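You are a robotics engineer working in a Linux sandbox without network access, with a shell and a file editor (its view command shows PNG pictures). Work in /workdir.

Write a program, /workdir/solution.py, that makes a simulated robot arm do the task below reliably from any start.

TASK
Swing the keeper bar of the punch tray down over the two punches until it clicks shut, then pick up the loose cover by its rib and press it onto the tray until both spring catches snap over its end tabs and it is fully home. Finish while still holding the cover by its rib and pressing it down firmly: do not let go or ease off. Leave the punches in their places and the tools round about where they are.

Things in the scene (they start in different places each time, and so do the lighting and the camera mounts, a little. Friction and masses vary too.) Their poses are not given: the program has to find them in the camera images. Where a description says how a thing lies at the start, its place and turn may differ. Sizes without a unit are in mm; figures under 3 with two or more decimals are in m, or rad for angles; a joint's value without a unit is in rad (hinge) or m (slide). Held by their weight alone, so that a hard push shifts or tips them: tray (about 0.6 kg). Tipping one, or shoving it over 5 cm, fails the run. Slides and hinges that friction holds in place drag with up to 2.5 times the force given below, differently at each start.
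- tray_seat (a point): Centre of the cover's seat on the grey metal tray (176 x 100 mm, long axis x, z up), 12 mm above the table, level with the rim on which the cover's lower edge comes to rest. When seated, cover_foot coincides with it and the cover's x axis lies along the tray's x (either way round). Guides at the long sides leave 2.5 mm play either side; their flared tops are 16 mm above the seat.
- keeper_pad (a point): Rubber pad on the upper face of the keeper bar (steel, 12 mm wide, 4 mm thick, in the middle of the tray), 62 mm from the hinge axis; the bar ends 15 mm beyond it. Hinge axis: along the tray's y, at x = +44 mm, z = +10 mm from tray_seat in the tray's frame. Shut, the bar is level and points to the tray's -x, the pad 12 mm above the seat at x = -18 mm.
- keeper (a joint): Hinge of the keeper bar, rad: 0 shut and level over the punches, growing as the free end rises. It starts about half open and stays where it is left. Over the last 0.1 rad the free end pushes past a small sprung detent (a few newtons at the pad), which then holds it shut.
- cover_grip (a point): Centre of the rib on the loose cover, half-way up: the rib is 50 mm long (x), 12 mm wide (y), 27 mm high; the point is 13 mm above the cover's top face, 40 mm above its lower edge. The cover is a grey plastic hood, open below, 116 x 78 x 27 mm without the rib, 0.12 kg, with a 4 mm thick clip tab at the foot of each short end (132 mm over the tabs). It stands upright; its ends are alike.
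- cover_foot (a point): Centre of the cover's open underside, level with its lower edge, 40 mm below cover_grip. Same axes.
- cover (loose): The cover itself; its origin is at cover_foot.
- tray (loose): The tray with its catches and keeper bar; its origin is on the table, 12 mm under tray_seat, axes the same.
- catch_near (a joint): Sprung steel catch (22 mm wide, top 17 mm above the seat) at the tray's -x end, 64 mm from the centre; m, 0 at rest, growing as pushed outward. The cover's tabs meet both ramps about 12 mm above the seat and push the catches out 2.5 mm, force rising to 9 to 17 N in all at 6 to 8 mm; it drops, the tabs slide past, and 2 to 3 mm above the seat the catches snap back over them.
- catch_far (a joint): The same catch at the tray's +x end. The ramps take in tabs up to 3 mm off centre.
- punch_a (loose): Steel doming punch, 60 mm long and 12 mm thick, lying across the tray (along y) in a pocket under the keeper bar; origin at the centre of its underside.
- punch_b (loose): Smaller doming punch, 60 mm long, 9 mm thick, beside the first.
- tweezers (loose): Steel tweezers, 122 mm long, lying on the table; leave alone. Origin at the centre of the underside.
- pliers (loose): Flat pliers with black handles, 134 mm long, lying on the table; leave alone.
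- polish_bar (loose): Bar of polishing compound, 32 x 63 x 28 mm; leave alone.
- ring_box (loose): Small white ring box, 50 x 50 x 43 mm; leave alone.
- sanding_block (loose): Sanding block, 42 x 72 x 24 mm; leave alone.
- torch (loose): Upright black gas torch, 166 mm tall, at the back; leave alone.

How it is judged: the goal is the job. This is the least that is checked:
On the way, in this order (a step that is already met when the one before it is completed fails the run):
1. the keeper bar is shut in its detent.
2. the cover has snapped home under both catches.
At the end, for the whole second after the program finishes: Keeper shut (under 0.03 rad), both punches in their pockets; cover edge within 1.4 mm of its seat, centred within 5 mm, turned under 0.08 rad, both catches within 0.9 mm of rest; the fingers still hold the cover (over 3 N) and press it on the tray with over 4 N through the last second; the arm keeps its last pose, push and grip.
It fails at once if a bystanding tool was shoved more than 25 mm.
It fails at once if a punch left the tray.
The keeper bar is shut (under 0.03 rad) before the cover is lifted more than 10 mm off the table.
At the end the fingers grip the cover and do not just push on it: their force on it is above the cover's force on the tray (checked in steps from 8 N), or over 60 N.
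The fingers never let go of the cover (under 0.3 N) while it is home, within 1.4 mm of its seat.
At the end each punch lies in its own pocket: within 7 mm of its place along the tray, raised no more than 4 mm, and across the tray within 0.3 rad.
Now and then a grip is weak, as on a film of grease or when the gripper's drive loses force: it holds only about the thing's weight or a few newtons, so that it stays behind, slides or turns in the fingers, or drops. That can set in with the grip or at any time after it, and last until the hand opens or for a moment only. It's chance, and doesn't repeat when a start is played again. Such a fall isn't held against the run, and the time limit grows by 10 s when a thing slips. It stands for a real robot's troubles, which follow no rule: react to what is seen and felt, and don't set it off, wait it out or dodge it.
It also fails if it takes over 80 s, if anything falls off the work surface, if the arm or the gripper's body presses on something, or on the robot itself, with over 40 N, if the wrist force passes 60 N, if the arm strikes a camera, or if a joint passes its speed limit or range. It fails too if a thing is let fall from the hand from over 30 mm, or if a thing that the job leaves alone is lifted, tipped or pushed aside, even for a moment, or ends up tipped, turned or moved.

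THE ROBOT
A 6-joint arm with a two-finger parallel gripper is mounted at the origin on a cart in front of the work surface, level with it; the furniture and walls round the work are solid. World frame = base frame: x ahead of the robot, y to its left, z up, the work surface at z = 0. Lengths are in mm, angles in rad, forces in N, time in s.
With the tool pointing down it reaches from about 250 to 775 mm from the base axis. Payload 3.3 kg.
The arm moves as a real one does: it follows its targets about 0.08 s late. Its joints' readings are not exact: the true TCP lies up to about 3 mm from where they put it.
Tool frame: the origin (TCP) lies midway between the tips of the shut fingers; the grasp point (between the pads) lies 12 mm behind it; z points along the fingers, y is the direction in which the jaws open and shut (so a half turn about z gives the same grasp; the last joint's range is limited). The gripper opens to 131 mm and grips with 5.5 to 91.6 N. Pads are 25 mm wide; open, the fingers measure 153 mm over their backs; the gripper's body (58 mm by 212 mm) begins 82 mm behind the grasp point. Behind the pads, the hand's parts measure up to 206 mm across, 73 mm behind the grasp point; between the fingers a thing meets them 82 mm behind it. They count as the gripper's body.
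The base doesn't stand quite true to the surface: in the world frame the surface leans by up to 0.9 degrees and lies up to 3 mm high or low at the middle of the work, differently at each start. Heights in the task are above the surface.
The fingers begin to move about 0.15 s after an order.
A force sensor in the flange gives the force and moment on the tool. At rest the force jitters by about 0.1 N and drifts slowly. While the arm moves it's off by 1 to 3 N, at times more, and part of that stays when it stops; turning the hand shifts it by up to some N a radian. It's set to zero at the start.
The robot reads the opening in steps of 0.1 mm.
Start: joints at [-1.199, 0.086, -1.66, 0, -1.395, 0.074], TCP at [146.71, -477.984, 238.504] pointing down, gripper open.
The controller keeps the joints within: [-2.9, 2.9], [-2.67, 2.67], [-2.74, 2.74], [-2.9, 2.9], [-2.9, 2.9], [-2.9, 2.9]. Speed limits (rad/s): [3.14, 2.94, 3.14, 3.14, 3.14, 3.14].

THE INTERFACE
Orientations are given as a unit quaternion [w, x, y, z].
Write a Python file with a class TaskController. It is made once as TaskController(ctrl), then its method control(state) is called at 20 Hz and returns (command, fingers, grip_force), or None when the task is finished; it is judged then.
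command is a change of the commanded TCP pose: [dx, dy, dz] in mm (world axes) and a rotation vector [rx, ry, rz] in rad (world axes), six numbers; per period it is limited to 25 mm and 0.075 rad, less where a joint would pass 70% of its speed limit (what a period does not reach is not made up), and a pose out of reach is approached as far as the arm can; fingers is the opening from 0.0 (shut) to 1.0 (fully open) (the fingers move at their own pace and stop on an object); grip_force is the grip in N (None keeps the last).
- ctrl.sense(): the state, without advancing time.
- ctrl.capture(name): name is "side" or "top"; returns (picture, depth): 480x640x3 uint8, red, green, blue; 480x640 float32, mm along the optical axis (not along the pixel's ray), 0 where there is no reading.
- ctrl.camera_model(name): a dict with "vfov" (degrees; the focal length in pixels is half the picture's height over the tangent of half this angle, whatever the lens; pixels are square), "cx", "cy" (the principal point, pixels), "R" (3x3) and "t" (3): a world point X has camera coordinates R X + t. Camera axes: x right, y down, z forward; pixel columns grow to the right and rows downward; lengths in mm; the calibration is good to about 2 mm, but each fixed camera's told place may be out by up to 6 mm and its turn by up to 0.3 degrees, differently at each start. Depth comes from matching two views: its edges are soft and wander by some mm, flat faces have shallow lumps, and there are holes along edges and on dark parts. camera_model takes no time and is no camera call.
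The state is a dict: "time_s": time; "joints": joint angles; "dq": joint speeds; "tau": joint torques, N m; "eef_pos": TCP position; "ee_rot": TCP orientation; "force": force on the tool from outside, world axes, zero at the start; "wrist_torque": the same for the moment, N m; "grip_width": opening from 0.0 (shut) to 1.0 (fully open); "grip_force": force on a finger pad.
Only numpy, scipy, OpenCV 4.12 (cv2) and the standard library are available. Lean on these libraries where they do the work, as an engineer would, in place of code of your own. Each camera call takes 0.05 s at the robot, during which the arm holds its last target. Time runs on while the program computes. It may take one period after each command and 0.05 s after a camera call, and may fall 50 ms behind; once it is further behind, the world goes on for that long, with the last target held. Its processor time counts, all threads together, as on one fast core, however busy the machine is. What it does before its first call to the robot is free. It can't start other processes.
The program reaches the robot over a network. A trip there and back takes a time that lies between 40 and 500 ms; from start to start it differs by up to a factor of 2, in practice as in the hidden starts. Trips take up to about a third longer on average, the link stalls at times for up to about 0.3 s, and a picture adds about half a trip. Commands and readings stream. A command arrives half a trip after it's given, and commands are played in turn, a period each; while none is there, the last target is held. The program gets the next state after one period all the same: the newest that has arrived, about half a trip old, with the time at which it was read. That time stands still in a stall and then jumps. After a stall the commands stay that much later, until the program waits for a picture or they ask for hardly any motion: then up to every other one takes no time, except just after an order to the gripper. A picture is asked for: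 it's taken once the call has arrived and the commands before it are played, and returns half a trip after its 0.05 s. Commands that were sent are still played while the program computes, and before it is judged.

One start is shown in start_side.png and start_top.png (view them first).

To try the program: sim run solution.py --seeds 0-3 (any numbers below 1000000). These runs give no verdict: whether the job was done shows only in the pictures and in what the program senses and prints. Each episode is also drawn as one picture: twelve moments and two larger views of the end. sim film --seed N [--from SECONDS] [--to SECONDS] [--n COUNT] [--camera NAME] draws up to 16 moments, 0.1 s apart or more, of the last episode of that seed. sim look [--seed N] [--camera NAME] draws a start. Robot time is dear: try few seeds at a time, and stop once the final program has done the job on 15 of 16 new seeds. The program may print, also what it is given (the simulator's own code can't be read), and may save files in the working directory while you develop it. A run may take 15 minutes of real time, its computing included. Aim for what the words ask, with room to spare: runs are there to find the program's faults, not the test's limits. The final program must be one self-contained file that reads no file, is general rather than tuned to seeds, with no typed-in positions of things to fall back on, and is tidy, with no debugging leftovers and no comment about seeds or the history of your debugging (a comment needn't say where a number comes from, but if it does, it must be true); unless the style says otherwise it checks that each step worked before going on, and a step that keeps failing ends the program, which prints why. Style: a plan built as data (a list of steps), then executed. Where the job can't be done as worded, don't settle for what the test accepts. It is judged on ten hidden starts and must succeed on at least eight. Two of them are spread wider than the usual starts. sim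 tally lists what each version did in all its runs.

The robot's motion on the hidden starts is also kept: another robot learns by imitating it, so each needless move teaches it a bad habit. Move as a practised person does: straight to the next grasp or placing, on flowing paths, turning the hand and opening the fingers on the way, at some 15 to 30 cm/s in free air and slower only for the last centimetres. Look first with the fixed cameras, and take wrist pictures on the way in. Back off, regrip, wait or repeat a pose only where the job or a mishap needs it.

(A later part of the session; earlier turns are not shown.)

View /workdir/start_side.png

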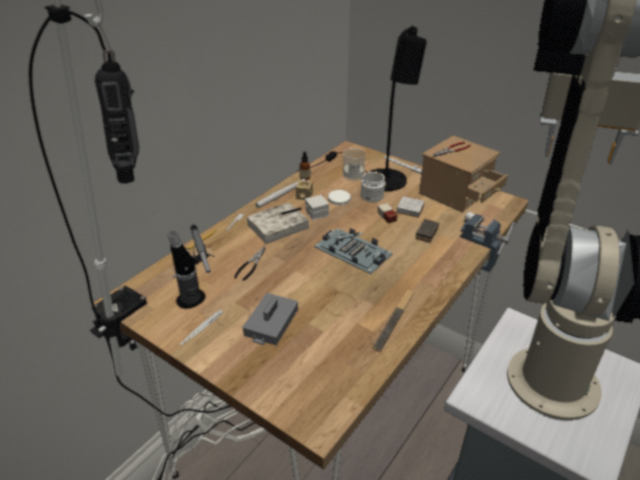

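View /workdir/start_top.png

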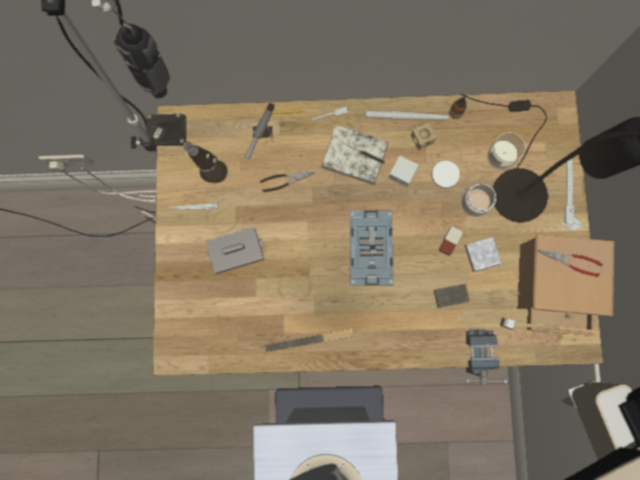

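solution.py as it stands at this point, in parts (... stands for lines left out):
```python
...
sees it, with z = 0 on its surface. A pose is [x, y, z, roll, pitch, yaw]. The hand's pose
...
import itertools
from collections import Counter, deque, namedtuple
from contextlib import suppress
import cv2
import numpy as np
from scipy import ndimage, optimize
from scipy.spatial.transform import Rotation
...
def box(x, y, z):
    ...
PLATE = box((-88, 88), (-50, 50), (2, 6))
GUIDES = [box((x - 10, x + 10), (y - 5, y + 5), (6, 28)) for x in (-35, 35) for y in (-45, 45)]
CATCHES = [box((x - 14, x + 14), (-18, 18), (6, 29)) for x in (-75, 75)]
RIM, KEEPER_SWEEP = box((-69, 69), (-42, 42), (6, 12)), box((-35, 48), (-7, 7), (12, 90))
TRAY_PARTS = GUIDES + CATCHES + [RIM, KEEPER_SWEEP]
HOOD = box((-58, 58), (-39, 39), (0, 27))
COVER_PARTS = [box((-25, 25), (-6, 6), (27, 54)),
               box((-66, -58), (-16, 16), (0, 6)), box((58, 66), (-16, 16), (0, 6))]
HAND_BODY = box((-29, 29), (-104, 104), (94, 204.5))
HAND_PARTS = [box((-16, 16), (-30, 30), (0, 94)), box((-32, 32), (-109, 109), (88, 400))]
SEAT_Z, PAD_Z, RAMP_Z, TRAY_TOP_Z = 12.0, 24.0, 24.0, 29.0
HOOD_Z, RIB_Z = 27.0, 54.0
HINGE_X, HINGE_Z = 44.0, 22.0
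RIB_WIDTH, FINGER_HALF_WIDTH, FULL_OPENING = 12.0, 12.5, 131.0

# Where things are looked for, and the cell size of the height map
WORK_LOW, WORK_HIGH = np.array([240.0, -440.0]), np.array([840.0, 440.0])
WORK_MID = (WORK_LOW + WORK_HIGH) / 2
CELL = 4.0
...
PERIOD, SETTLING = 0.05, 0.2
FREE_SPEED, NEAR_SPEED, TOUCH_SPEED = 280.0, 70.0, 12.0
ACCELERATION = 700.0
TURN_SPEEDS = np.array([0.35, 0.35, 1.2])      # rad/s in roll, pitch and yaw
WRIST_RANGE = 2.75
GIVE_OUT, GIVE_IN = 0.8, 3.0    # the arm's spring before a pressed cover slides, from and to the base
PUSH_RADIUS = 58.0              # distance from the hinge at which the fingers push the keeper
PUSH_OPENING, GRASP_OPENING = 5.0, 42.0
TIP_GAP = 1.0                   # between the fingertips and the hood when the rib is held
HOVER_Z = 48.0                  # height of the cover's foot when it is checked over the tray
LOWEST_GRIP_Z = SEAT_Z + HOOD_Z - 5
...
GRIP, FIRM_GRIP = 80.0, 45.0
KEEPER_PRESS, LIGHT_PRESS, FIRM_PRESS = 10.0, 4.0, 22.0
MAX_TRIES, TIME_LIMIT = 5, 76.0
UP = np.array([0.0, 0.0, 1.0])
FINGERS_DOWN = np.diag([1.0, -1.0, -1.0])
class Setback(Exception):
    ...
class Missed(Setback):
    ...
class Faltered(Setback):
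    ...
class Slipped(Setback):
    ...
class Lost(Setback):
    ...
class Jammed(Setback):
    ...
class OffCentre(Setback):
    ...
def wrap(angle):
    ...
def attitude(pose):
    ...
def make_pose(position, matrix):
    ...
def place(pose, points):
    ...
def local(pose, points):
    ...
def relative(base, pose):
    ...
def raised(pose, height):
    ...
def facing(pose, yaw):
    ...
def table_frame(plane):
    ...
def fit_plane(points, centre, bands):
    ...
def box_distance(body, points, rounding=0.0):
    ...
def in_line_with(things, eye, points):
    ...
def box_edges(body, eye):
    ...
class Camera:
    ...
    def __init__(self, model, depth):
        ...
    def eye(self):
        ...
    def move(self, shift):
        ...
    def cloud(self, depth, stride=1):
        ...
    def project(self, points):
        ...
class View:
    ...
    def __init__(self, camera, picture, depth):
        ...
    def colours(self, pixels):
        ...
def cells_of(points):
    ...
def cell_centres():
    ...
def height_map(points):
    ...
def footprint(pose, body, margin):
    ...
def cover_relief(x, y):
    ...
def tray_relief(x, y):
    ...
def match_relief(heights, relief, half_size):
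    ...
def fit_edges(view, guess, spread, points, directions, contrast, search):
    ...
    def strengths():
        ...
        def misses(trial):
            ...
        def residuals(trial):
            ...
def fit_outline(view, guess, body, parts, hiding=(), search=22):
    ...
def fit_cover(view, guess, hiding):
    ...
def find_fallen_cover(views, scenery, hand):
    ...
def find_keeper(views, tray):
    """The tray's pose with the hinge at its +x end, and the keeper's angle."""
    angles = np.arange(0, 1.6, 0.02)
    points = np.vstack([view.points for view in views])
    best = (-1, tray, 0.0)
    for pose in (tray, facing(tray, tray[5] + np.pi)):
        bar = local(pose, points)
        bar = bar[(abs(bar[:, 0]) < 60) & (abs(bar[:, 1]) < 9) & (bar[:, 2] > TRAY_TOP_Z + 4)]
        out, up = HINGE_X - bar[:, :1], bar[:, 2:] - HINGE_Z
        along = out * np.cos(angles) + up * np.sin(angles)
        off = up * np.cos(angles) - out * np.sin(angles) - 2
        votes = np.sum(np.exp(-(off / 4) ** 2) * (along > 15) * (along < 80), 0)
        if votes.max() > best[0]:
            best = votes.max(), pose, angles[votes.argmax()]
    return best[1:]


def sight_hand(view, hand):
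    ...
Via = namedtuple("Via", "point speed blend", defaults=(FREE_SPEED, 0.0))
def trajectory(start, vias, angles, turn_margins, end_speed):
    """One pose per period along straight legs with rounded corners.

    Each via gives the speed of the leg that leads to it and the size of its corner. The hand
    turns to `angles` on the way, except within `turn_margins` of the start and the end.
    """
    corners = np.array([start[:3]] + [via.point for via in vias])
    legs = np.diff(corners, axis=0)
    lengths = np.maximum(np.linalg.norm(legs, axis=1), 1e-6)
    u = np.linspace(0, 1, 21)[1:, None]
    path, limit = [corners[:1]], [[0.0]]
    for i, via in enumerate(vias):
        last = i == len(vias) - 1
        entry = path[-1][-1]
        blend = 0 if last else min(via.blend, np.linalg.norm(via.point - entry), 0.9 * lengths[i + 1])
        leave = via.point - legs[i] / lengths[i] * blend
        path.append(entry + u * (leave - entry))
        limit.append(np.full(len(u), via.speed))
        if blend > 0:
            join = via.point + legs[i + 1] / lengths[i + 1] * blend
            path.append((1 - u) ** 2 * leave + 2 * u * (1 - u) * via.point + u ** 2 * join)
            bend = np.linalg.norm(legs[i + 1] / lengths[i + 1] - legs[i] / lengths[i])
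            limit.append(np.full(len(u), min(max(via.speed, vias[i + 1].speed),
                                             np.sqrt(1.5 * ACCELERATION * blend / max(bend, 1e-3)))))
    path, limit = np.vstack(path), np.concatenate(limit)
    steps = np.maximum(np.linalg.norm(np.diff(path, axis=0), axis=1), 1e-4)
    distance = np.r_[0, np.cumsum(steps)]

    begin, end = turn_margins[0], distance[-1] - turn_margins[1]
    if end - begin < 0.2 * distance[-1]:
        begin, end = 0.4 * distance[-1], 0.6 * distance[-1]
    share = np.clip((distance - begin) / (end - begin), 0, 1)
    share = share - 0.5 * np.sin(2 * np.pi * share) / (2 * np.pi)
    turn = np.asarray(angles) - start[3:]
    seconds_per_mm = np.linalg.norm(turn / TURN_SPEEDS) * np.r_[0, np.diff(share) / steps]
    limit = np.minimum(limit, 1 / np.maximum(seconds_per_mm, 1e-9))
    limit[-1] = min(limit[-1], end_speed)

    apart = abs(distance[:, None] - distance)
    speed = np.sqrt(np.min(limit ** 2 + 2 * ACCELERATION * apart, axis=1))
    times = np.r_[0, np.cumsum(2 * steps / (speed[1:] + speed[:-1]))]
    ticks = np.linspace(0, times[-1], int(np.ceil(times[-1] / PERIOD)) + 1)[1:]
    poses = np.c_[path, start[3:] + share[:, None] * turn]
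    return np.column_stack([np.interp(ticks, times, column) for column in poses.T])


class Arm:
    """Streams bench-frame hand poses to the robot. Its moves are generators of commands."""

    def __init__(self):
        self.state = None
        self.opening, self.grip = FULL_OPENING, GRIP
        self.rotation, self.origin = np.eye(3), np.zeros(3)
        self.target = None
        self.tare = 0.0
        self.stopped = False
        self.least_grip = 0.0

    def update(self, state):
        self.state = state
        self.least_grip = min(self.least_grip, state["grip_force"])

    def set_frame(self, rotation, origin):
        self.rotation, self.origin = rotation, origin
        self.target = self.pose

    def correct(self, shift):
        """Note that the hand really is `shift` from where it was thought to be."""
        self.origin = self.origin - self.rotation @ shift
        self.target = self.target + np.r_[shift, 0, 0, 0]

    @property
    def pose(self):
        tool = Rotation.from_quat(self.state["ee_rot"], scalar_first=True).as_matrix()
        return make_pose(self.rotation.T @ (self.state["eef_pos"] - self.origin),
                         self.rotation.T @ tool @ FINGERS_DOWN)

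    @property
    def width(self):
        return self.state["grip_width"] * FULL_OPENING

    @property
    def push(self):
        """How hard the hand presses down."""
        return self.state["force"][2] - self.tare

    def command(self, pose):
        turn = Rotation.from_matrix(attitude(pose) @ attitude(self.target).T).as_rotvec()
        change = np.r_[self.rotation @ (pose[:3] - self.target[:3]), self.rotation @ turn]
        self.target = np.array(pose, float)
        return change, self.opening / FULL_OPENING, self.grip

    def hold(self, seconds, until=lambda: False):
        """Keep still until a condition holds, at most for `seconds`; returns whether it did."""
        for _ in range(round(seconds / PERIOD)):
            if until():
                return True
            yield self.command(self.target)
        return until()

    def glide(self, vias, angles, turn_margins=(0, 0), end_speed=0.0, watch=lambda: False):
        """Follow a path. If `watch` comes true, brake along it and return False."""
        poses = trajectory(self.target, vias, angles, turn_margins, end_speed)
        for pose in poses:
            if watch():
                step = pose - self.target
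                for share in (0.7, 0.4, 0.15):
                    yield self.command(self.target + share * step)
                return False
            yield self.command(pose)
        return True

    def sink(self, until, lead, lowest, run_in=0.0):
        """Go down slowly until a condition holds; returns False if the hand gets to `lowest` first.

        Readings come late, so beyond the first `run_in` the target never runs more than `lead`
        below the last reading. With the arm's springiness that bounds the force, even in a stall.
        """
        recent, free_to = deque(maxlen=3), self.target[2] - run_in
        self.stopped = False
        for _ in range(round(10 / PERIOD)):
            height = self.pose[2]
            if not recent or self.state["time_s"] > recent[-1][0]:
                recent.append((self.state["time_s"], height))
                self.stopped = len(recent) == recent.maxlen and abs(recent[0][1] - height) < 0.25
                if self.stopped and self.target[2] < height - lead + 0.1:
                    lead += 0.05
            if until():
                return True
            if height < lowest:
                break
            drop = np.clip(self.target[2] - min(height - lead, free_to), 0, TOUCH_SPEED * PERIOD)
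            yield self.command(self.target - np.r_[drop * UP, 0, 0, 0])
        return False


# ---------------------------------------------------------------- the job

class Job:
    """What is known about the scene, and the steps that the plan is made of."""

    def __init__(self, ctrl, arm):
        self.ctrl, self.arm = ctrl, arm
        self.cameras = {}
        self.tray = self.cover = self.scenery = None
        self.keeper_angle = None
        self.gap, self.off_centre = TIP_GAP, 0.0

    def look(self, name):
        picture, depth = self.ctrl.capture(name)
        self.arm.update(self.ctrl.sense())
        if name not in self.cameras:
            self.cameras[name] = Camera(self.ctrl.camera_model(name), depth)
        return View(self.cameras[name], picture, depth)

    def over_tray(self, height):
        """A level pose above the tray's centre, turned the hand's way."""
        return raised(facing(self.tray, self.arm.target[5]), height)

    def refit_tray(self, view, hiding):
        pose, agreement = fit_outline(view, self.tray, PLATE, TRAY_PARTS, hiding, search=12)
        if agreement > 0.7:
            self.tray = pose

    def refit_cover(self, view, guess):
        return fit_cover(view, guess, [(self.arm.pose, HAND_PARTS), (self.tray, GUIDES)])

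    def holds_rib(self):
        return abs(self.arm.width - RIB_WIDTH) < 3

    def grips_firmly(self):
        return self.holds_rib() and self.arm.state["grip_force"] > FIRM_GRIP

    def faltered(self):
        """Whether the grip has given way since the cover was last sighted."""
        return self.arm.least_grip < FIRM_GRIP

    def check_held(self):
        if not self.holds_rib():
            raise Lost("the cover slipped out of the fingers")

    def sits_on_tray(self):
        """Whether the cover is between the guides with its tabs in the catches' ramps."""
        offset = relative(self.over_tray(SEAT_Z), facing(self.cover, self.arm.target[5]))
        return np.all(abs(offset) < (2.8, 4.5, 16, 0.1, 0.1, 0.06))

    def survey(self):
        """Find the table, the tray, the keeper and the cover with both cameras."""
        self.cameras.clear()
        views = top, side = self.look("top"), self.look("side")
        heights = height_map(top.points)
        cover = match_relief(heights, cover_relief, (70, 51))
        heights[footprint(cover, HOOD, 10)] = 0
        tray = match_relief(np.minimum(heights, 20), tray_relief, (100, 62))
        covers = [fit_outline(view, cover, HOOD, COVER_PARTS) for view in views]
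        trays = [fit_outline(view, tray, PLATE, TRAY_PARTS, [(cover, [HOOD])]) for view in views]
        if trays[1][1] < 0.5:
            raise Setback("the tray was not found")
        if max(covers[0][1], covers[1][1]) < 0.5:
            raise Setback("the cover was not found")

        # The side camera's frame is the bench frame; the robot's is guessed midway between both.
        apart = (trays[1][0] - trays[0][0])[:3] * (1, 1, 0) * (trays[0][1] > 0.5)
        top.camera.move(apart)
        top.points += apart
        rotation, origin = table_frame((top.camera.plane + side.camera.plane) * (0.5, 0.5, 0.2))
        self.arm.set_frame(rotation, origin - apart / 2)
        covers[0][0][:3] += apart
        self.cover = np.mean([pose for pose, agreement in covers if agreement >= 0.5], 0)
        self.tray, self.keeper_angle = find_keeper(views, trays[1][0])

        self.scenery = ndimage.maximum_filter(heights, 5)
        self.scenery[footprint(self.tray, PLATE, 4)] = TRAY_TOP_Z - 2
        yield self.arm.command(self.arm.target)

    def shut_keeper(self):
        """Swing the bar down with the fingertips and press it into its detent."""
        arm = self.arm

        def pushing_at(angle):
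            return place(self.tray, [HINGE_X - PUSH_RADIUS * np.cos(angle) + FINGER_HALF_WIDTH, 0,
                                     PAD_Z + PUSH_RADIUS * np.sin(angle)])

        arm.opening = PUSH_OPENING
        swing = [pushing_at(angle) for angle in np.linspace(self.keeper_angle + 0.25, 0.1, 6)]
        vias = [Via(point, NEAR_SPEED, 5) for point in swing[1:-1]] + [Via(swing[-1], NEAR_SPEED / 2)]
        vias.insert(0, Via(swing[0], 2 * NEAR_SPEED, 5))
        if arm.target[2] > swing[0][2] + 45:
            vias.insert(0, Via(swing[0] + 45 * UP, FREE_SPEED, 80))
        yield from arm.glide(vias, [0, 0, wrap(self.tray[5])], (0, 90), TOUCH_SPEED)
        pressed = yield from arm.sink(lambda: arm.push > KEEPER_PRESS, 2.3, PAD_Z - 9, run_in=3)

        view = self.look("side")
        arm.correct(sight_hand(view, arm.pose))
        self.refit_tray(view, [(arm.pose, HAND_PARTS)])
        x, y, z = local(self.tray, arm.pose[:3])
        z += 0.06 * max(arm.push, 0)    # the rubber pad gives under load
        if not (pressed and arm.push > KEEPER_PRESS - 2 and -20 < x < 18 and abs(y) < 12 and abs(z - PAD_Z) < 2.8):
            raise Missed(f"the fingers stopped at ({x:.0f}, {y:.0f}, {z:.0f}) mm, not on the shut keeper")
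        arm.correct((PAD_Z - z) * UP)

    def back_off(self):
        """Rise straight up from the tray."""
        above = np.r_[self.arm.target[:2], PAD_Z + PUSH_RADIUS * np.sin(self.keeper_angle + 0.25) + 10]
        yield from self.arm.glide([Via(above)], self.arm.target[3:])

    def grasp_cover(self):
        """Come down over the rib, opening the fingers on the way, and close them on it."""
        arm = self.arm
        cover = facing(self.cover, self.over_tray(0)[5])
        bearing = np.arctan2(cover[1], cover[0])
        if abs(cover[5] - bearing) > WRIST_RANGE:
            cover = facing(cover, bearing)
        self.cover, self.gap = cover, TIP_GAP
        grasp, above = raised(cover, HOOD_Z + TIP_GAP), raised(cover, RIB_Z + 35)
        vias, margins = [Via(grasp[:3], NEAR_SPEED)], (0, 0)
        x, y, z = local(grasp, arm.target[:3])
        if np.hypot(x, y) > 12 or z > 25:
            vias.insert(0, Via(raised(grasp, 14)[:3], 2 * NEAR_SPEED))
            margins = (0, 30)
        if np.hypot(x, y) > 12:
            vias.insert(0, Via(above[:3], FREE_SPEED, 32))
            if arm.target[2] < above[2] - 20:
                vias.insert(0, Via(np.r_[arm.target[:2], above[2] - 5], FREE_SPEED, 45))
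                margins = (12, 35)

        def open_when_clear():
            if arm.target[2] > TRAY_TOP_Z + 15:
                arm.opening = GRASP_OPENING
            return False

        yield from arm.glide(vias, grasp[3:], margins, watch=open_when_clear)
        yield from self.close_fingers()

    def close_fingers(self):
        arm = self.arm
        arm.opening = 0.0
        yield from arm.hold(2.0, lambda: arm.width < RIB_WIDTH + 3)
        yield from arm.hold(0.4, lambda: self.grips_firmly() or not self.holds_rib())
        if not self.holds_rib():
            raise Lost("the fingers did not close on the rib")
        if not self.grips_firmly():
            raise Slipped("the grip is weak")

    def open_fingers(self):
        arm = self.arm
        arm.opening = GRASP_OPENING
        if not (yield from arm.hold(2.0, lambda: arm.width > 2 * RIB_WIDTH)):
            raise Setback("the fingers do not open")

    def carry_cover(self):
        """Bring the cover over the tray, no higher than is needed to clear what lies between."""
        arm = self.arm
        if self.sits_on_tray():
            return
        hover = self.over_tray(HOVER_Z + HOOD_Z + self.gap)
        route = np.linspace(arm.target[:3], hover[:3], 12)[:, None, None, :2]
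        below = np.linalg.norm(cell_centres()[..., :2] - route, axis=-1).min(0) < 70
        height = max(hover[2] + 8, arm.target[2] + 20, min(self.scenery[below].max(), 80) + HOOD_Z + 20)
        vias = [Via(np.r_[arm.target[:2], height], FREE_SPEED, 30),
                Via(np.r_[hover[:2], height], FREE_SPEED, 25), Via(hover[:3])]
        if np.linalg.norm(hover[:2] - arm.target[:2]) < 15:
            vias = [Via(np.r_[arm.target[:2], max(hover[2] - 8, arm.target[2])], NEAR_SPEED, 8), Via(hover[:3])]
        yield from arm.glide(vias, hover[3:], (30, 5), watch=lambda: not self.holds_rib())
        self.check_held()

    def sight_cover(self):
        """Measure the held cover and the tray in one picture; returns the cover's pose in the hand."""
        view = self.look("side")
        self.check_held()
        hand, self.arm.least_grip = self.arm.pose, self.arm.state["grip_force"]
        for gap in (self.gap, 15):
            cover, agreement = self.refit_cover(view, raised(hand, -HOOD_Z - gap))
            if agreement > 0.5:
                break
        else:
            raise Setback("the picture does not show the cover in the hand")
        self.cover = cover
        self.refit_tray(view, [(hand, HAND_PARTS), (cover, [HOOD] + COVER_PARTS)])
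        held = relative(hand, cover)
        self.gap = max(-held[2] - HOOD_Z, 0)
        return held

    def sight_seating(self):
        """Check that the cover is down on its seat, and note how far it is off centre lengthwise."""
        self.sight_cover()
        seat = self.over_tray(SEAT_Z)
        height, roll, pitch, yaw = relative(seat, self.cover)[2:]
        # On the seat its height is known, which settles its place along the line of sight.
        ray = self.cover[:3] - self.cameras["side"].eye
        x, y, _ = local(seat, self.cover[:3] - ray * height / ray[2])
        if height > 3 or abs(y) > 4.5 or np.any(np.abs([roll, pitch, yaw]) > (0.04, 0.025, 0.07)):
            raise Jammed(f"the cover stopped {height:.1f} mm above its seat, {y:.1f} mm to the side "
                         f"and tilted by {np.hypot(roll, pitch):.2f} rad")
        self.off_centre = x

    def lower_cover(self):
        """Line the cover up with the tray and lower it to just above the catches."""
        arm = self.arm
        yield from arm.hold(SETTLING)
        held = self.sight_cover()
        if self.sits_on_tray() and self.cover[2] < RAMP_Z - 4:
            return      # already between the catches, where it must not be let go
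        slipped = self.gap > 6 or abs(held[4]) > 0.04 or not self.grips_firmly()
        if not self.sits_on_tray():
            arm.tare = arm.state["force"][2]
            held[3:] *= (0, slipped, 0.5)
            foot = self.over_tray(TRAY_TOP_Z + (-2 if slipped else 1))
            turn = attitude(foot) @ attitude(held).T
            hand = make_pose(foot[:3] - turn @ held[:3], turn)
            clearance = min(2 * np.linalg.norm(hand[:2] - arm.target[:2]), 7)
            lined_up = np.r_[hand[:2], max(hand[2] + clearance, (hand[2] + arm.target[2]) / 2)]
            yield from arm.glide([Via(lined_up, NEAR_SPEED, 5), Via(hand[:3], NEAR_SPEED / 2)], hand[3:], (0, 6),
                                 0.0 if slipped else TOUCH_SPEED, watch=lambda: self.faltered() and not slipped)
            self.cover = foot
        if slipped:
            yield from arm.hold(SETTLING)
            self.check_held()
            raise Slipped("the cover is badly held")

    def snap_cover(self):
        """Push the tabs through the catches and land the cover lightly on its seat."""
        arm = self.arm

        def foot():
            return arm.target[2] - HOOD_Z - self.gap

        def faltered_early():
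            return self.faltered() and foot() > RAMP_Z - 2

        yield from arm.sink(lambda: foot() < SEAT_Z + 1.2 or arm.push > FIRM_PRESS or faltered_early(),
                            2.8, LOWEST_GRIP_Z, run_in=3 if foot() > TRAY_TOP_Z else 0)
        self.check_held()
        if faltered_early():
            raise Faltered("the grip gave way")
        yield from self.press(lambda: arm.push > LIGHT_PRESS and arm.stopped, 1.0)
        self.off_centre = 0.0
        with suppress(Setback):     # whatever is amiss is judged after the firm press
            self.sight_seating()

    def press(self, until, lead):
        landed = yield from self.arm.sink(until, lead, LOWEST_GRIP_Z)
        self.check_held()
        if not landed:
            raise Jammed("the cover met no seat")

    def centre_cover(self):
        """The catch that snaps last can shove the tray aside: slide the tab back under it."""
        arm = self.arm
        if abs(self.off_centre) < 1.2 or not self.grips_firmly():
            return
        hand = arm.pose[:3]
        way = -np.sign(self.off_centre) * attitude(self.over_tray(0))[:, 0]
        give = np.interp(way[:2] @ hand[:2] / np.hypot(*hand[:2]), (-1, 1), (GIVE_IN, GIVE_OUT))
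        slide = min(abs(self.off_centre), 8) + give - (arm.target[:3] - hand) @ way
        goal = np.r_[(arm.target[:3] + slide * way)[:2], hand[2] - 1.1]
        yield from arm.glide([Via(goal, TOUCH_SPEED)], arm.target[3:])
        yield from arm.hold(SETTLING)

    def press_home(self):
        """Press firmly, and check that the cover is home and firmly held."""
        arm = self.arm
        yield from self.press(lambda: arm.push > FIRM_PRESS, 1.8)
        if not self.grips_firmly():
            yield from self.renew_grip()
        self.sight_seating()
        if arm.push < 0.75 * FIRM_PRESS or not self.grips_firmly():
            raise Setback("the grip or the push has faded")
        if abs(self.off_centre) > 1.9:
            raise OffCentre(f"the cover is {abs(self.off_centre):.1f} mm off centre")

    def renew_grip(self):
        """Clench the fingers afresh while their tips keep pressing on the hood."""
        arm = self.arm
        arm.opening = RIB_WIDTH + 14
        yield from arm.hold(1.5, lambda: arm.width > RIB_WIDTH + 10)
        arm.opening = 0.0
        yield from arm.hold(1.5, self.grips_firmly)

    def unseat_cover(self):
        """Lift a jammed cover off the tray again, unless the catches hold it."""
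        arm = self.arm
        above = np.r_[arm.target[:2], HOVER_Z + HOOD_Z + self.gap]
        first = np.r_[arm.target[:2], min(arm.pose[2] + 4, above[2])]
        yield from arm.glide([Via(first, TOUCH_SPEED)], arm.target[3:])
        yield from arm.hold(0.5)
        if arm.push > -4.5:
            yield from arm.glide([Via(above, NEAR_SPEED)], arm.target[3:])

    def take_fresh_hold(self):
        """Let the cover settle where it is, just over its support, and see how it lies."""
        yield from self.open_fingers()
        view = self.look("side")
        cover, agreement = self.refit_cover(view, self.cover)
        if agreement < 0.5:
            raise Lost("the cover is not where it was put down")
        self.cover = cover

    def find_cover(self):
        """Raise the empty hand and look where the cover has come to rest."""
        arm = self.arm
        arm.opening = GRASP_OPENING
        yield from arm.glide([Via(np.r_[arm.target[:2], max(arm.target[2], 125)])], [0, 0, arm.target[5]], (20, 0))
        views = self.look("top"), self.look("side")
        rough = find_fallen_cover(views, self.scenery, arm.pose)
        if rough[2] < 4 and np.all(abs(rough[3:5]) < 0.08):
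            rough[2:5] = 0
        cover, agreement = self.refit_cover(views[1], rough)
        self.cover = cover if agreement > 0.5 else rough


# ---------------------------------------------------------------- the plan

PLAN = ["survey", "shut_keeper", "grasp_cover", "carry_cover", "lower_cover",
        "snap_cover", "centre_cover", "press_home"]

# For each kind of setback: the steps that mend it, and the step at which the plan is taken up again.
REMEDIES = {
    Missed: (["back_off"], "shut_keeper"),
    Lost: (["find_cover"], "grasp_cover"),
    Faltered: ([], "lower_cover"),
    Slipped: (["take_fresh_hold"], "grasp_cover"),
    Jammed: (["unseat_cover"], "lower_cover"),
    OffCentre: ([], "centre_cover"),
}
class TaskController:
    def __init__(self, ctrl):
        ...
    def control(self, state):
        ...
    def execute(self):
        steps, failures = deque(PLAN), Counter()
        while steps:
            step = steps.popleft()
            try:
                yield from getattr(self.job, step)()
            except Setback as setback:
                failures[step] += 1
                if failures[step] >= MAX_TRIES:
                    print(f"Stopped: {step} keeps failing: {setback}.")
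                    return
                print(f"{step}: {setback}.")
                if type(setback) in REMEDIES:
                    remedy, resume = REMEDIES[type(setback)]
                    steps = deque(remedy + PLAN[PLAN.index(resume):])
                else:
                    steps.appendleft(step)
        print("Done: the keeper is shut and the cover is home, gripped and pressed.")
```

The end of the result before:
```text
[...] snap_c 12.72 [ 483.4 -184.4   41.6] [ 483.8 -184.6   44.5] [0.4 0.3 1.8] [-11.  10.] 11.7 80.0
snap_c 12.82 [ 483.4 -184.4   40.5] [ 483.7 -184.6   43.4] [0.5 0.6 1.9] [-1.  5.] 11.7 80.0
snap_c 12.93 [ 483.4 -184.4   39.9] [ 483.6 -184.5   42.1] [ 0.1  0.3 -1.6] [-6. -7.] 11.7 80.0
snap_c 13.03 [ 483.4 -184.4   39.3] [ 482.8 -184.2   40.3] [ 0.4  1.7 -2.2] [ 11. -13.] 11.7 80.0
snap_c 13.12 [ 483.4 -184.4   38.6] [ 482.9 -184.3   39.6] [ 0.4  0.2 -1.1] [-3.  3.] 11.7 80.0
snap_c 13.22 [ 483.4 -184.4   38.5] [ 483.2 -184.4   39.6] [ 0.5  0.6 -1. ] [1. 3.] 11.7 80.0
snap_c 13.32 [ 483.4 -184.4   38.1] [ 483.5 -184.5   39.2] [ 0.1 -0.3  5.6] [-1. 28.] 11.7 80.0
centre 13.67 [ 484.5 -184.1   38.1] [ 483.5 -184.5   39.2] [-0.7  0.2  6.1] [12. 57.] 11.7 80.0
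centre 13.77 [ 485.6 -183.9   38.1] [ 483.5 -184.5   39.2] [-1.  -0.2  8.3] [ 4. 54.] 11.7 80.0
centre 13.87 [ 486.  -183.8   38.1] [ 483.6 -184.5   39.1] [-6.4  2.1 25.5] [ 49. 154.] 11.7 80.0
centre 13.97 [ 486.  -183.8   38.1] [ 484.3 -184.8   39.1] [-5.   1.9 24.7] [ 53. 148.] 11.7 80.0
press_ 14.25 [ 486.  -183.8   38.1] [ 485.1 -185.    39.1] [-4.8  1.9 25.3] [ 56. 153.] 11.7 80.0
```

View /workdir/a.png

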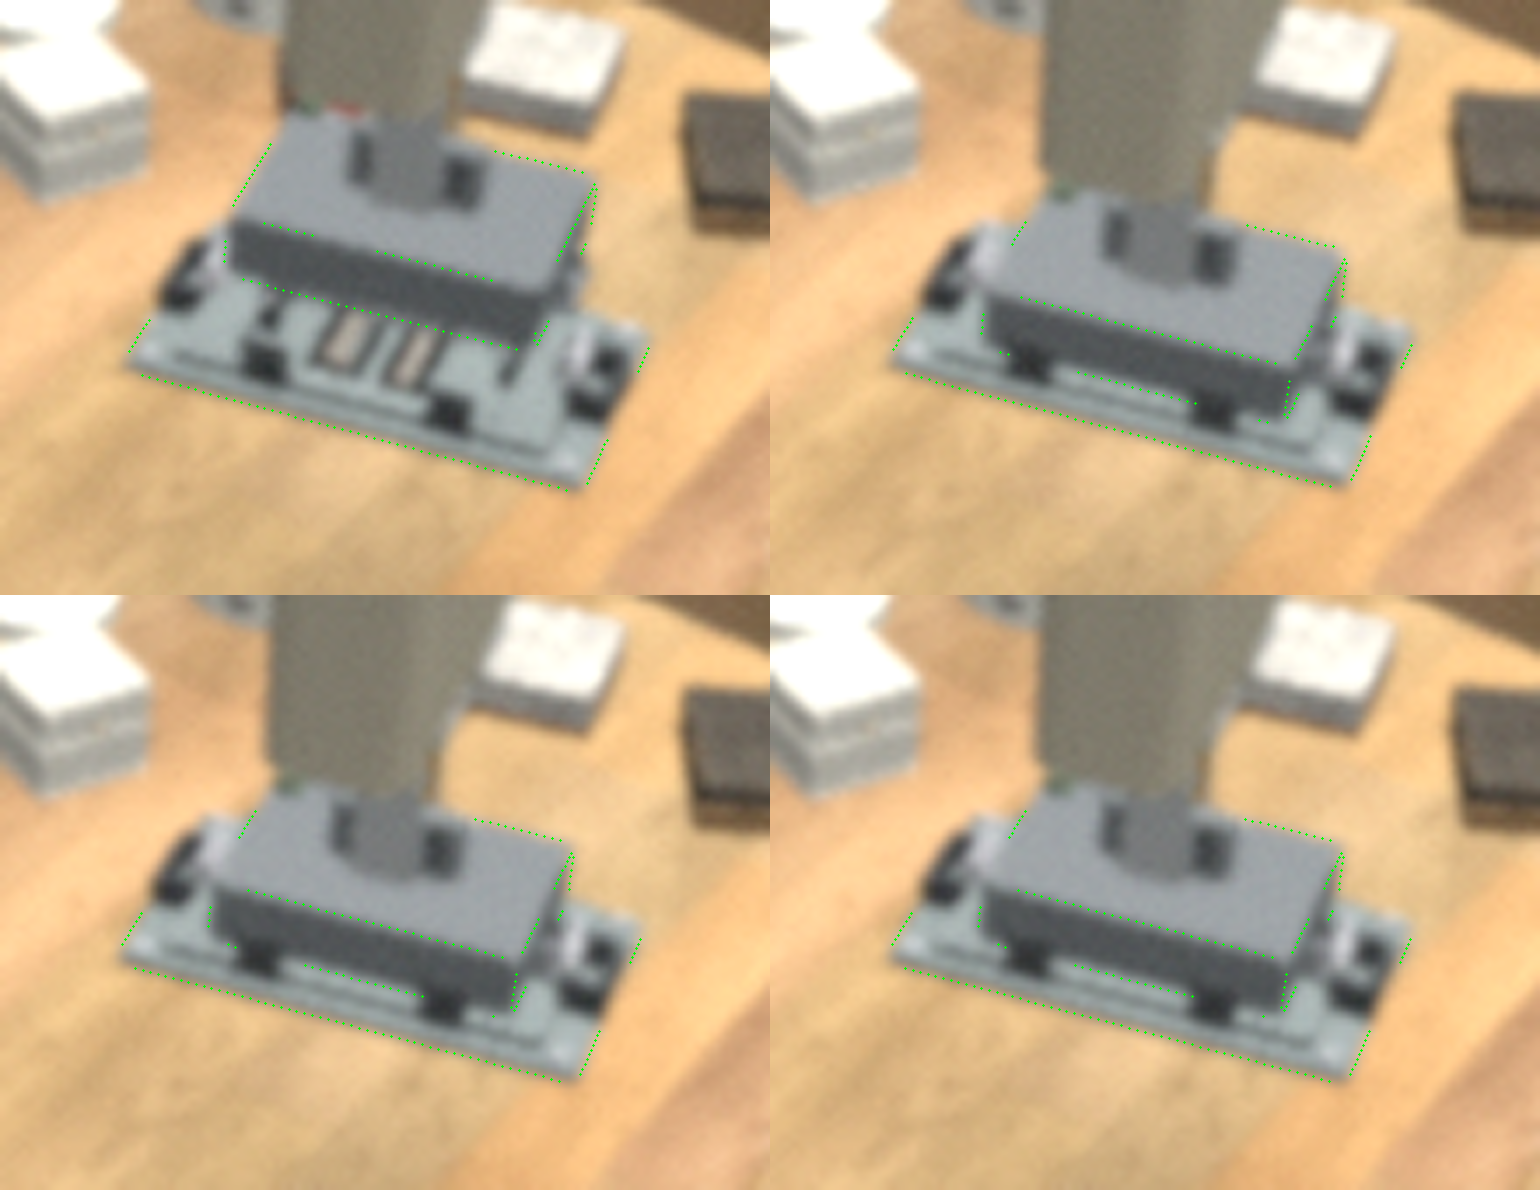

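```bash
cd /workdir; python3 - <<'E'
s=open('solution.py').read()
def R(a,b):
    global s
    assert s.count(a)==1,a
    s=s.replace(a,b)
R("""        self.cover = cover
        self.refit_tray(view, [(hand, HAND_PARTS), (cover, [HOOD] + COVER_PARTS)])
        held = relative(hand, cover)
        self.gap = max(-held[2] - HOOD_Z, 0)
        return held
""","""        # Its distance from the camera is the least sure part. It lies midway between the jaws and
        # no higher than the fingertips, which helps to settle that.
        held = relative(hand, cover)
        ray = held[:3] - local(hand, view.camera.eye)
        held[:3] += ray * max(-held[1] * ray[1] / (ray[1:] @ ray[1:]), -(held[2] + HOOD_Z) / ray[2])
        self.cover, self.gap = np.r_[place(hand, held[:3]), cover[3:]], -held[2] - HOOD_Z
        self.refit_tray(view, [(hand, HAND_PARTS), (self.cover, [HOOD] + COVER_PARTS)])
        return held
""")
R("arm.push > FIRM_PRESS, 1.8)","arm.push > FIRM_PRESS, 2.1)")
R("PAD_Z + PUSH_RADIUS * np.sin(self.keeper_angle + 0.25) + 10]","PAD_Z + KEEPER_LENGTH * np.sin(self.keeper_angle) + 15]")
R("HINGE_X, HINGE_Z = 44.0, 22.0","HINGE_X, HINGE_Z, KEEPER_LENGTH = 44.0, 22.0, 77.0")
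R("(along < 80)","(along < KEEPER_LENGTH + 3)")
R('''        print("Done: the keeper is shut and the cover is home, gripped and pressed.")''','''        print(f"Done: the keeper is shut and the cover is home, {abs(self.job.off_centre):.1f} mm off centre, "
              f"gripped with {self.arm.state['grip_force']:.0f} N and pressed with {self.arm.push:.0f} N.")''')
open('solution.py','w').write(s)
E
cat > t12.py <<'E'
from solution import *
import pickle,glob
np.set_printoptions(precision=2,suppress=True,linewidth=200)
for fn in ['480_-180','550_-160','480_150','500_120','590_180','570_130','430_220','530_110','550_-60']:
    log,pics=pickle.load(open(f'data/r_{fn}.pkl','rb'))
    class C:
        def capture(s,n): return s.p[2]
        def sense(s): return s.p[4]
        def camera_model(s,n): return s.p[3]
    c=C(); J=Job(c,Arm()); c.p=pics[1]; v=J.look('side'); J.tray=fit_outline(v,log[-1][2]*[1,1,0,0,0,1],PLATE,TRAY_PARTS)[0]; out=[]
    for p in pics[3:]:
        if p[0]=='find_cover': continue
        c.p=p; J.arm.state=p[4]; J.arm.set_frame(p[5],p[6]); out.append(J.sight_cover()[:3])
    print(fn,*out,'seated z',J.cover[2].round(1))
E
python3 t12.py; sed -n '/^class Job/,$p' solution.py; awk 'length>115' solution.py
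```

```text
480_-180 [ -2.82   1.32 -27.01] [ -2.43   0.3  -27.17] [ -2.31   0.23 -27.33] seated z 11.8
550_-160 [ -2.5    0.4  -29.19] [ -1.65  -0.14 -28.38] [ -2.44  -0.12 -27.96] seated z 10.7
480_150 [ -1.83  -0.77 -27.56] [ -1.94  -0.73 -27.47] [ -1.74  -0.68 -27.51] seated z 12.3
500_120 [ -0.12  -1.1  -27.  ] [  0.34  -1.05 -27.  ] [  0.39  -0.83 -27.  ] seated z 12.6
590_180 [ -3.41  -0.88 -27.69] [ -3.98  -0.56 -27.51] [ -3.98  -0.28 -27.15] seated z 13.1
570_130 [ -1.92  -0.14 -27.9 ] [ -1.45  -0.28 -27.9 ] [ -1.31  -0.27 -28.08] seated z 11.8
430_220 [ -0.72  -1.   -30.58] [ -0.84   0.   -30.81] [ -0.8    0.22 -30.87] seated z 11.9
530_110 [  0.9   -1.74 -27.  ] [  0.86  -1.33 -27.  ] [  0.87  -1.2  -27.  ] seated z 11.7
550_-60 [ -0.04  -0.34 -27.58] [ -0.39  -0.28 -27.23] [ -0.37  -0.26 -27.13] [ -0.43  -0.31 -27.08] seated z 12.6
class Job:
    """What is known about the scene, and the steps that the plan is made of."""

    def __init__(self, ctrl, arm):
        self.ctrl, self.arm = ctrl, arm
        self.cameras = {}
        self.tray = self.cover = self.scenery = None
        self.keeper_angle = None
        self.gap, self.off_centre = TIP_GAP, 0.0

    def look(self, name):
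        picture, depth = self.ctrl.capture(name)
        self.arm.update(self.ctrl.sense())
        if name not in self.cameras:
            self.cameras[name] = Camera(self.ctrl.camera_model(name), depth)
        return View(self.cameras[name], picture, depth)

    def over_tray(self, height):
        """A level pose above the tray's centre, turned the hand's way."""
        return raised(facing(self.tray, self.arm.target[5]), height)

    def refit_tray(self, view, hiding):
        pose, agreement = fit_outline(view, self.tray, PLATE, TRAY_PARTS, hiding, search=12)
        if agreement > 0.7:
            self.tray = pose

    def refit_cover(self, view, guess):
        return fit_cover(view, guess, [(self.arm.pose, HAND_PARTS), (self.tray, GUIDES)])

    def holds_rib(self):
        return abs(self.arm.width - RIB_WIDTH) < 3

    def grips_firmly(self):
        return self.holds_rib() and self.arm.state["grip_force"] > FIRM_GRIP

    def faltered(self):
        """Whether the grip has given way since the cover was last sighted."""
        return self.arm.least_grip < FIRM_GRIP

    def check_held(self):
        if not self.holds_rib():
            raise Lost("the cover slipped out of the fingers")

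    def sits_on_tray(self):
        """Whether the cover is between the guides with its tabs in the catches' ramps."""
        offset = relative(self.over_tray(SEAT_Z), facing(self.cover, self.arm.target[5]))
        return np.all(abs(offset) < (2.8, 4.5, 16, 0.1, 0.1, 0.06))

    def survey(self):
        """Find the table, the tray, the keeper and the cover with both cameras."""
        self.cameras.clear()
        views = top, side = self.look("top"), self.look("side")
        heights = height_map(top.points)
        cover = match_relief(heights, cover_relief, (70, 51))
        heights[footprint(cover, HOOD, 10)] = 0
        tray = match_relief(np.minimum(heights, 20), tray_relief, (100, 62))
        covers = [fit_outline(view, cover, HOOD, COVER_PARTS) for view in views]
        trays = [fit_outline(view, tray, PLATE, TRAY_PARTS, [(cover, [HOOD])]) for view in views]
        if trays[1][1] < 0.5:
            raise Setback("the tray was not found")
        if max(covers[0][1], covers[1][1]) < 0.5:
            raise Setback("the cover was not found")

        # The side camera's frame is the bench frame; the robot's is guessed midway between both.
        apart = (trays[1][0] - trays[0][0])[:3] * (1, 1, 0) * (trays[0][1] > 0.5)
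        top.camera.move(apart)
        top.points += apart
        rotation, origin = table_frame((top.camera.plane + side.camera.plane) * (0.5, 0.5, 0.2))
        self.arm.set_frame(rotation, origin - apart / 2)
        covers[0][0][:3] += apart
        self.cover = np.mean([pose for pose, agreement in covers if agreement >= 0.5], 0)
        self.tray, self.keeper_angle = find_keeper(views, trays[1][0])

        self.scenery = ndimage.maximum_filter(heights, 5)
        self.scenery[footprint(self.tray, PLATE, 4)] = TRAY_TOP_Z - 2
        yield self.arm.command(self.arm.target)

    def shut_keeper(self):
        """Swing the bar down with the fingertips and press it into its detent."""
        arm = self.arm

        def pushing_at(angle):
            return place(self.tray, [HINGE_X - PUSH_RADIUS * np.cos(angle) + FINGER_HALF_WIDTH, 0,
                                     PAD_Z + PUSH_RADIUS * np.sin(angle)])

        arm.opening = PUSH_OPENING
        swing = [pushing_at(angle) for angle in np.linspace(self.keeper_angle + 0.25, 0.1, 6)]
        vias = [Via(point, NEAR_SPEED, 5) for point in swing[1:-1]] + [Via(swing[-1], NEAR_SPEED / 2)]
        vias.insert(0, Via(swing[0], 2 * NEAR_SPEED, 5))
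        if arm.target[2] > swing[0][2] + 45:
            vias.insert(0, Via(swing[0] + 45 * UP, FREE_SPEED, 80))
        yield from arm.glide(vias, [0, 0, wrap(self.tray[5])], (0, 90), TOUCH_SPEED)
        pressed = yield from arm.sink(lambda: arm.push > KEEPER_PRESS, 2.3, PAD_Z - 9, run_in=3)

        view = self.look("side")
        arm.correct(sight_hand(view, arm.pose))
        self.refit_tray(view, [(arm.pose, HAND_PARTS)])
        x, y, z = local(self.tray, arm.pose[:3])
        z += 0.06 * max(arm.push, 0)    # the rubber pad gives under load
        if not (pressed and arm.push > KEEPER_PRESS - 2 and -20 < x < 18 and abs(y) < 12 and abs(z - PAD_Z) < 2.8):
            raise Missed(f"the fingers stopped at ({x:.0f}, {y:.0f}, {z:.0f}) mm, not on the shut keeper")
        arm.correct((PAD_Z - z) * UP)

    def back_off(self):
        """Rise straight up from the tray."""
        above = np.r_[self.arm.target[:2], PAD_Z + KEEPER_LENGTH * np.sin(self.keeper_angle) + 15]
        yield from self.arm.glide([Via(above)], self.arm.target[3:])

    def grasp_cover(self):
        """Come down over the rib, opening the fingers on the way, and close them on it."""
        arm = self.arm
        cover = facing(self.cover, self.over_tray(0)[5])
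        bearing = np.arctan2(cover[1], cover[0])
        if abs(cover[5] - bearing) > WRIST_RANGE:
            cover = facing(cover, bearing)
        self.cover, self.gap = cover, TIP_GAP
        grasp, above = raised(cover, HOOD_Z + TIP_GAP), raised(cover, RIB_Z + 35)
        vias, margins = [Via(grasp[:3], NEAR_SPEED)], (0, 0)
        x, y, z = local(grasp, arm.target[:3])
        if np.hypot(x, y) > 12 or z > 25:
            vias.insert(0, Via(raised(grasp, 14)[:3], 2 * NEAR_SPEED))
            margins = (0, 30)
        if np.hypot(x, y) > 12:
            vias.insert(0, Via(above[:3], FREE_SPEED, 32))
            if arm.target[2] < above[2] - 20:
                vias.insert(0, Via(np.r_[arm.target[:2], above[2] - 5], FREE_SPEED, 45))
                margins = (12, 35)

        def open_when_clear():
            if arm.target[2] > TRAY_TOP_Z + 15:
                arm.opening = GRASP_OPENING
            return False

        yield from arm.glide(vias, grasp[3:], margins, watch=open_when_clear)
        yield from self.close_fingers()

    def close_fingers(self):
        arm = self.arm
        arm.opening = 0.0
        yield from arm.hold(2.0, lambda: arm.width < RIB_WIDTH + 3)
        yield from arm.hold(0.4, lambda: self.grips_firmly() or not self.holds_rib())
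        if not self.holds_rib():
            raise Lost("the fingers did not close on the rib")
        if not self.grips_firmly():
            raise Slipped("the grip is weak")

    def open_fingers(self):
        arm = self.arm
        arm.opening = GRASP_OPENING
        if not (yield from arm.hold(2.0, lambda: arm.width > 2 * RIB_WIDTH)):
            raise Setback("the fingers do not open")

    def carry_cover(self):
        """Bring the cover over the tray, no higher than is needed to clear what lies between."""
        arm = self.arm
        if self.sits_on_tray():
            return
        hover = self.over_tray(HOVER_Z + HOOD_Z + self.gap)
        route = np.linspace(arm.target[:3], hover[:3], 12)[:, None, None, :2]
        below = np.linalg.norm(cell_centres()[..., :2] - route, axis=-1).min(0) < 70
        height = max(hover[2] + 8, arm.target[2] + 20, min(self.scenery[below].max(), 80) + HOOD_Z + 20)
        vias = [Via(np.r_[arm.target[:2], height], FREE_SPEED, 30),
                Via(np.r_[hover[:2], height], FREE_SPEED, 25), Via(hover[:3])]
        if np.linalg.norm(hover[:2] - arm.target[:2]) < 15:
            vias = [Via(np.r_[arm.target[:2], max(hover[2] - 8, arm.target[2])], NEAR_SPEED, 8), Via(hover[:3])]
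        yield from arm.glide(vias, hover[3:], (30, 5), watch=lambda: not self.holds_rib())
        self.check_held()

    def sight_cover(self):
        """Measure the held cover and the tray in one picture; returns the cover's pose in the hand."""
        view = self.look("side")
        self.check_held()
        hand, self.arm.least_grip = self.arm.pose, self.arm.state["grip_force"]
        for gap in (self.gap, 15):
            cover, agreement = self.refit_cover(view, raised(hand, -HOOD_Z - gap))
            if agreement > 0.5:
                break
        else:
            raise Setback("the picture does not show the cover in the hand")
        # Its distance from the camera is the least sure part. It lies midway between the jaws and
        # no higher than the fingertips, which helps to settle that.
        held = relative(hand, cover)
        ray = held[:3] - local(hand, view.camera.eye)
        held[:3] += ray * max(-held[1] * ray[1] / (ray[1:] @ ray[1:]), -(held[2] + HOOD_Z) / ray[2])
        self.cover, self.gap = np.r_[place(hand, held[:3]), cover[3:]], -held[2] - HOOD_Z
        self.refit_tray(view, [(hand, HAND_PARTS), (self.cover, [HOOD] + COVER_PARTS)])
        return held

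    def sight_seating(self):
        """Check that the cover is down on its seat, and note how far it is off centre lengthwise."""
        self.sight_cover()
        seat = self.over_tray(SEAT_Z)
        height, roll, pitch, yaw = relative(seat, self.cover)[2:]
        # On the seat its height is known, which settles its place along the line of sight.
        ray = self.cover[:3] - self.cameras["side"].eye
        x, y, _ = local(seat, self.cover[:3] - ray * height / ray[2])
        if height > 3 or abs(y) > 4.5 or np.any(np.abs([roll, pitch, yaw]) > (0.04, 0.025, 0.07)):
            raise Jammed(f"the cover stopped {height:.1f} mm above its seat, {y:.1f} mm to the side "
                         f"and tilted by {np.hypot(roll, pitch):.2f} rad")
        self.off_centre = x

    def lower_cover(self):
        """Line the cover up with the tray and lower it to just above the catches."""
        arm = self.arm
        yield from arm.hold(SETTLING)
        held = self.sight_cover()
        if self.sits_on_tray() and self.cover[2] < RAMP_Z - 4:
            return      # already between the catches, where it must not be let go
        slipped = self.gap > 6 or abs(held[4]) > 0.04 or not self.grips_firmly()
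        if not self.sits_on_tray():
            arm.tare = arm.state["force"][2]
            held[3:] *= (0, slipped, 0.5)
            foot = self.over_tray(TRAY_TOP_Z + (-2 if slipped else 1))
            turn = attitude(foot) @ attitude(held).T
            hand = make_pose(foot[:3] - turn @ held[:3], turn)
            clearance = min(2 * np.linalg.norm(hand[:2] - arm.target[:2]), 7)
            lined_up = np.r_[hand[:2], max(hand[2] + clearance, (hand[2] + arm.target[2]) / 2)]
            yield from arm.glide([Via(lined_up, NEAR_SPEED, 5), Via(hand[:3], NEAR_SPEED / 2)], hand[3:], (0, 6),
                                 0.0 if slipped else TOUCH_SPEED, watch=lambda: self.faltered() and not slipped)
            self.cover = foot
        if slipped:
            yield from arm.hold(SETTLING)
            self.check_held()
            raise Slipped("the cover is badly held")

    def snap_cover(self):
        """Push the tabs through the catches and land the cover lightly on its seat."""
        arm = self.arm

        def foot():
            return arm.target[2] - HOOD_Z - self.gap

        def faltered_early():
            return self.faltered() and foot() > RAMP_Z - 2

        yield from arm.sink(lambda: foot() < SEAT_Z + 1.2 or arm.push > FIRM_PRESS or faltered_early(),
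                            2.8, LOWEST_GRIP_Z, run_in=3 if foot() > TRAY_TOP_Z else 0)
        self.check_held()
        if faltered_early():
            raise Faltered("the grip gave way")
        yield from self.press(lambda: arm.push > LIGHT_PRESS and arm.stopped, 1.0)
        self.off_centre = 0.0
        with suppress(Setback):     # whatever is amiss is judged after the firm press
            self.sight_seating()

    def press(self, until, lead):
        landed = yield from self.arm.sink(until, lead, LOWEST_GRIP_Z)
        self.check_held()
        if not landed:
            raise Jammed("the cover met no seat")

    def centre_cover(self):
        """The catch that snaps last can shove the tray aside: slide the tab back under it."""
        arm = self.arm
        if abs(self.off_centre) < 1.2 or not self.grips_firmly():
            return
        hand = arm.pose[:3]
        way = -np.sign(self.off_centre) * attitude(self.over_tray(0))[:, 0]
        give = np.interp(way[:2] @ hand[:2] / np.hypot(*hand[:2]), (-1, 1), (GIVE_IN, GIVE_OUT))
        slide = min(abs(self.off_centre), 8) + give - (arm.target[:3] - hand) @ way
        goal = np.r_[(arm.target[:3] + slide * way)[:2], hand[2] - 1.1]
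        yield from arm.glide([Via(goal, TOUCH_SPEED)], arm.target[3:])
        yield from arm.hold(SETTLING)

    def press_home(self):
        """Press firmly, and check that the cover is home and firmly held."""
        arm = self.arm
        yield from self.press(lambda: arm.push > FIRM_PRESS, 2.1)
        if not self.grips_firmly():
            yield from self.renew_grip()
        self.sight_seating()
        if arm.push < 0.75 * FIRM_PRESS or not self.grips_firmly():
            raise Setback("the grip or the push has faded")
        if abs(self.off_centre) > 1.9:
            raise OffCentre(f"the cover is {abs(self.off_centre):.1f} mm off centre")

    def renew_grip(self):
        """Clench the fingers afresh while their tips keep pressing on the hood."""
        arm = self.arm
        arm.opening = RIB_WIDTH + 14
        yield from arm.hold(1.5, lambda: arm.width > RIB_WIDTH + 10)
        arm.opening = 0.0
        yield from arm.hold(1.5, self.grips_firmly)

    def unseat_cover(self):
        """Lift a jammed cover off the tray again, unless the catches hold it."""
        arm = self.arm
        above = np.r_[arm.target[:2], HOVER_Z + HOOD_Z + self.gap]
        first = np.r_[arm.target[:2], min(arm.pose[2] + 4, above[2])]
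        yield from arm.glide([Via(first, TOUCH_SPEED)], arm.target[3:])
        yield from arm.hold(0.5)
        if arm.push > -4.5:
            yield from arm.glide([Via(above, NEAR_SPEED)], arm.target[3:])

    def take_fresh_hold(self):
        """Let the cover settle where it is, just over its support, and see how it lies."""
        yield from self.open_fingers()
        view = self.look("side")
        cover, agreement = self.refit_cover(view, self.cover)
        if agreement < 0.5:
            raise Lost("the cover is not where it was put down")
        self.cover = cover

    def find_cover(self):
        """Raise the empty hand and look where the cover has come to rest."""
        arm = self.arm
        arm.opening = GRASP_OPENING
        yield from arm.glide([Via(np.r_[arm.target[:2], max(arm.target[2], 125)])], [0, 0, arm.target[5]], (20, 0))
        views = self.look("top"), self.look("side")
        rough = find_fallen_cover(views, self.scenery, arm.pose)
        if rough[2] < 4 and np.all(abs(rough[3:5]) < 0.08):
            rough[2:5] = 0
        cover, agreement = self.refit_cover(views[1], rough)
        self.cover = cover if agreement > 0.5 else rough


# ---------------------------------------------------------------- the plan

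PLAN = ["survey", "shut_keeper", "grasp_cover", "carry_cover", "lower_cover",
        "snap_cover", "centre_cover", "press_home"]

# For each kind of setback: the steps that mend it, and the step at which the plan is taken up again.
REMEDIES = {
    Missed: (["back_off"], "shut_keeper"),
    Lost: (["find_cover"], "grasp_cover"),
    Faltered: ([], "lower_cover"),
    Slipped: (["take_fresh_hold"], "grasp_cover"),
    Jammed: (["unseat_cover"], "lower_cover"),
    OffCentre: ([], "centre_cover"),
}


class TaskController:
    def __init__(self, ctrl):
        self.arm = Arm()
        self.job = Job(ctrl, self.arm)
        self.commands = self.execute()

    def control(self, state):
        self.arm.update(state)
        if state["time_s"] > TIME_LIMIT:
            print("Stopped: out of time.")
            return None
        return next(self.commands, None)

    def execute(self):
        steps, failures = deque(PLAN), Counter()
        while steps:
            step = steps.popleft()
            try:
                yield from getattr(self.job, step)()
            except Setback as setback:
                failures[step] += 1
                if failures[step] >= MAX_TRIES:
                    print(f"Stopped: {step} keeps failing: {setback}.")
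                    return
                print(f"{step}: {setback}.")
                if type(setback) in REMEDIES:
                    remedy, resume = REMEDIES[type(setback)]
                    steps = deque(remedy + PLAN[PLAN.index(resume):])
                else:
                    steps.appendleft(step)
        print(f"Done: the keeper is shut and the cover is home, {abs(self.job.off_centre):.1f} mm off centre, "
              f"gripped with {self.arm.state['grip_force']:.0f} N and pressed with {self.arm.push:.0f} N.")
```

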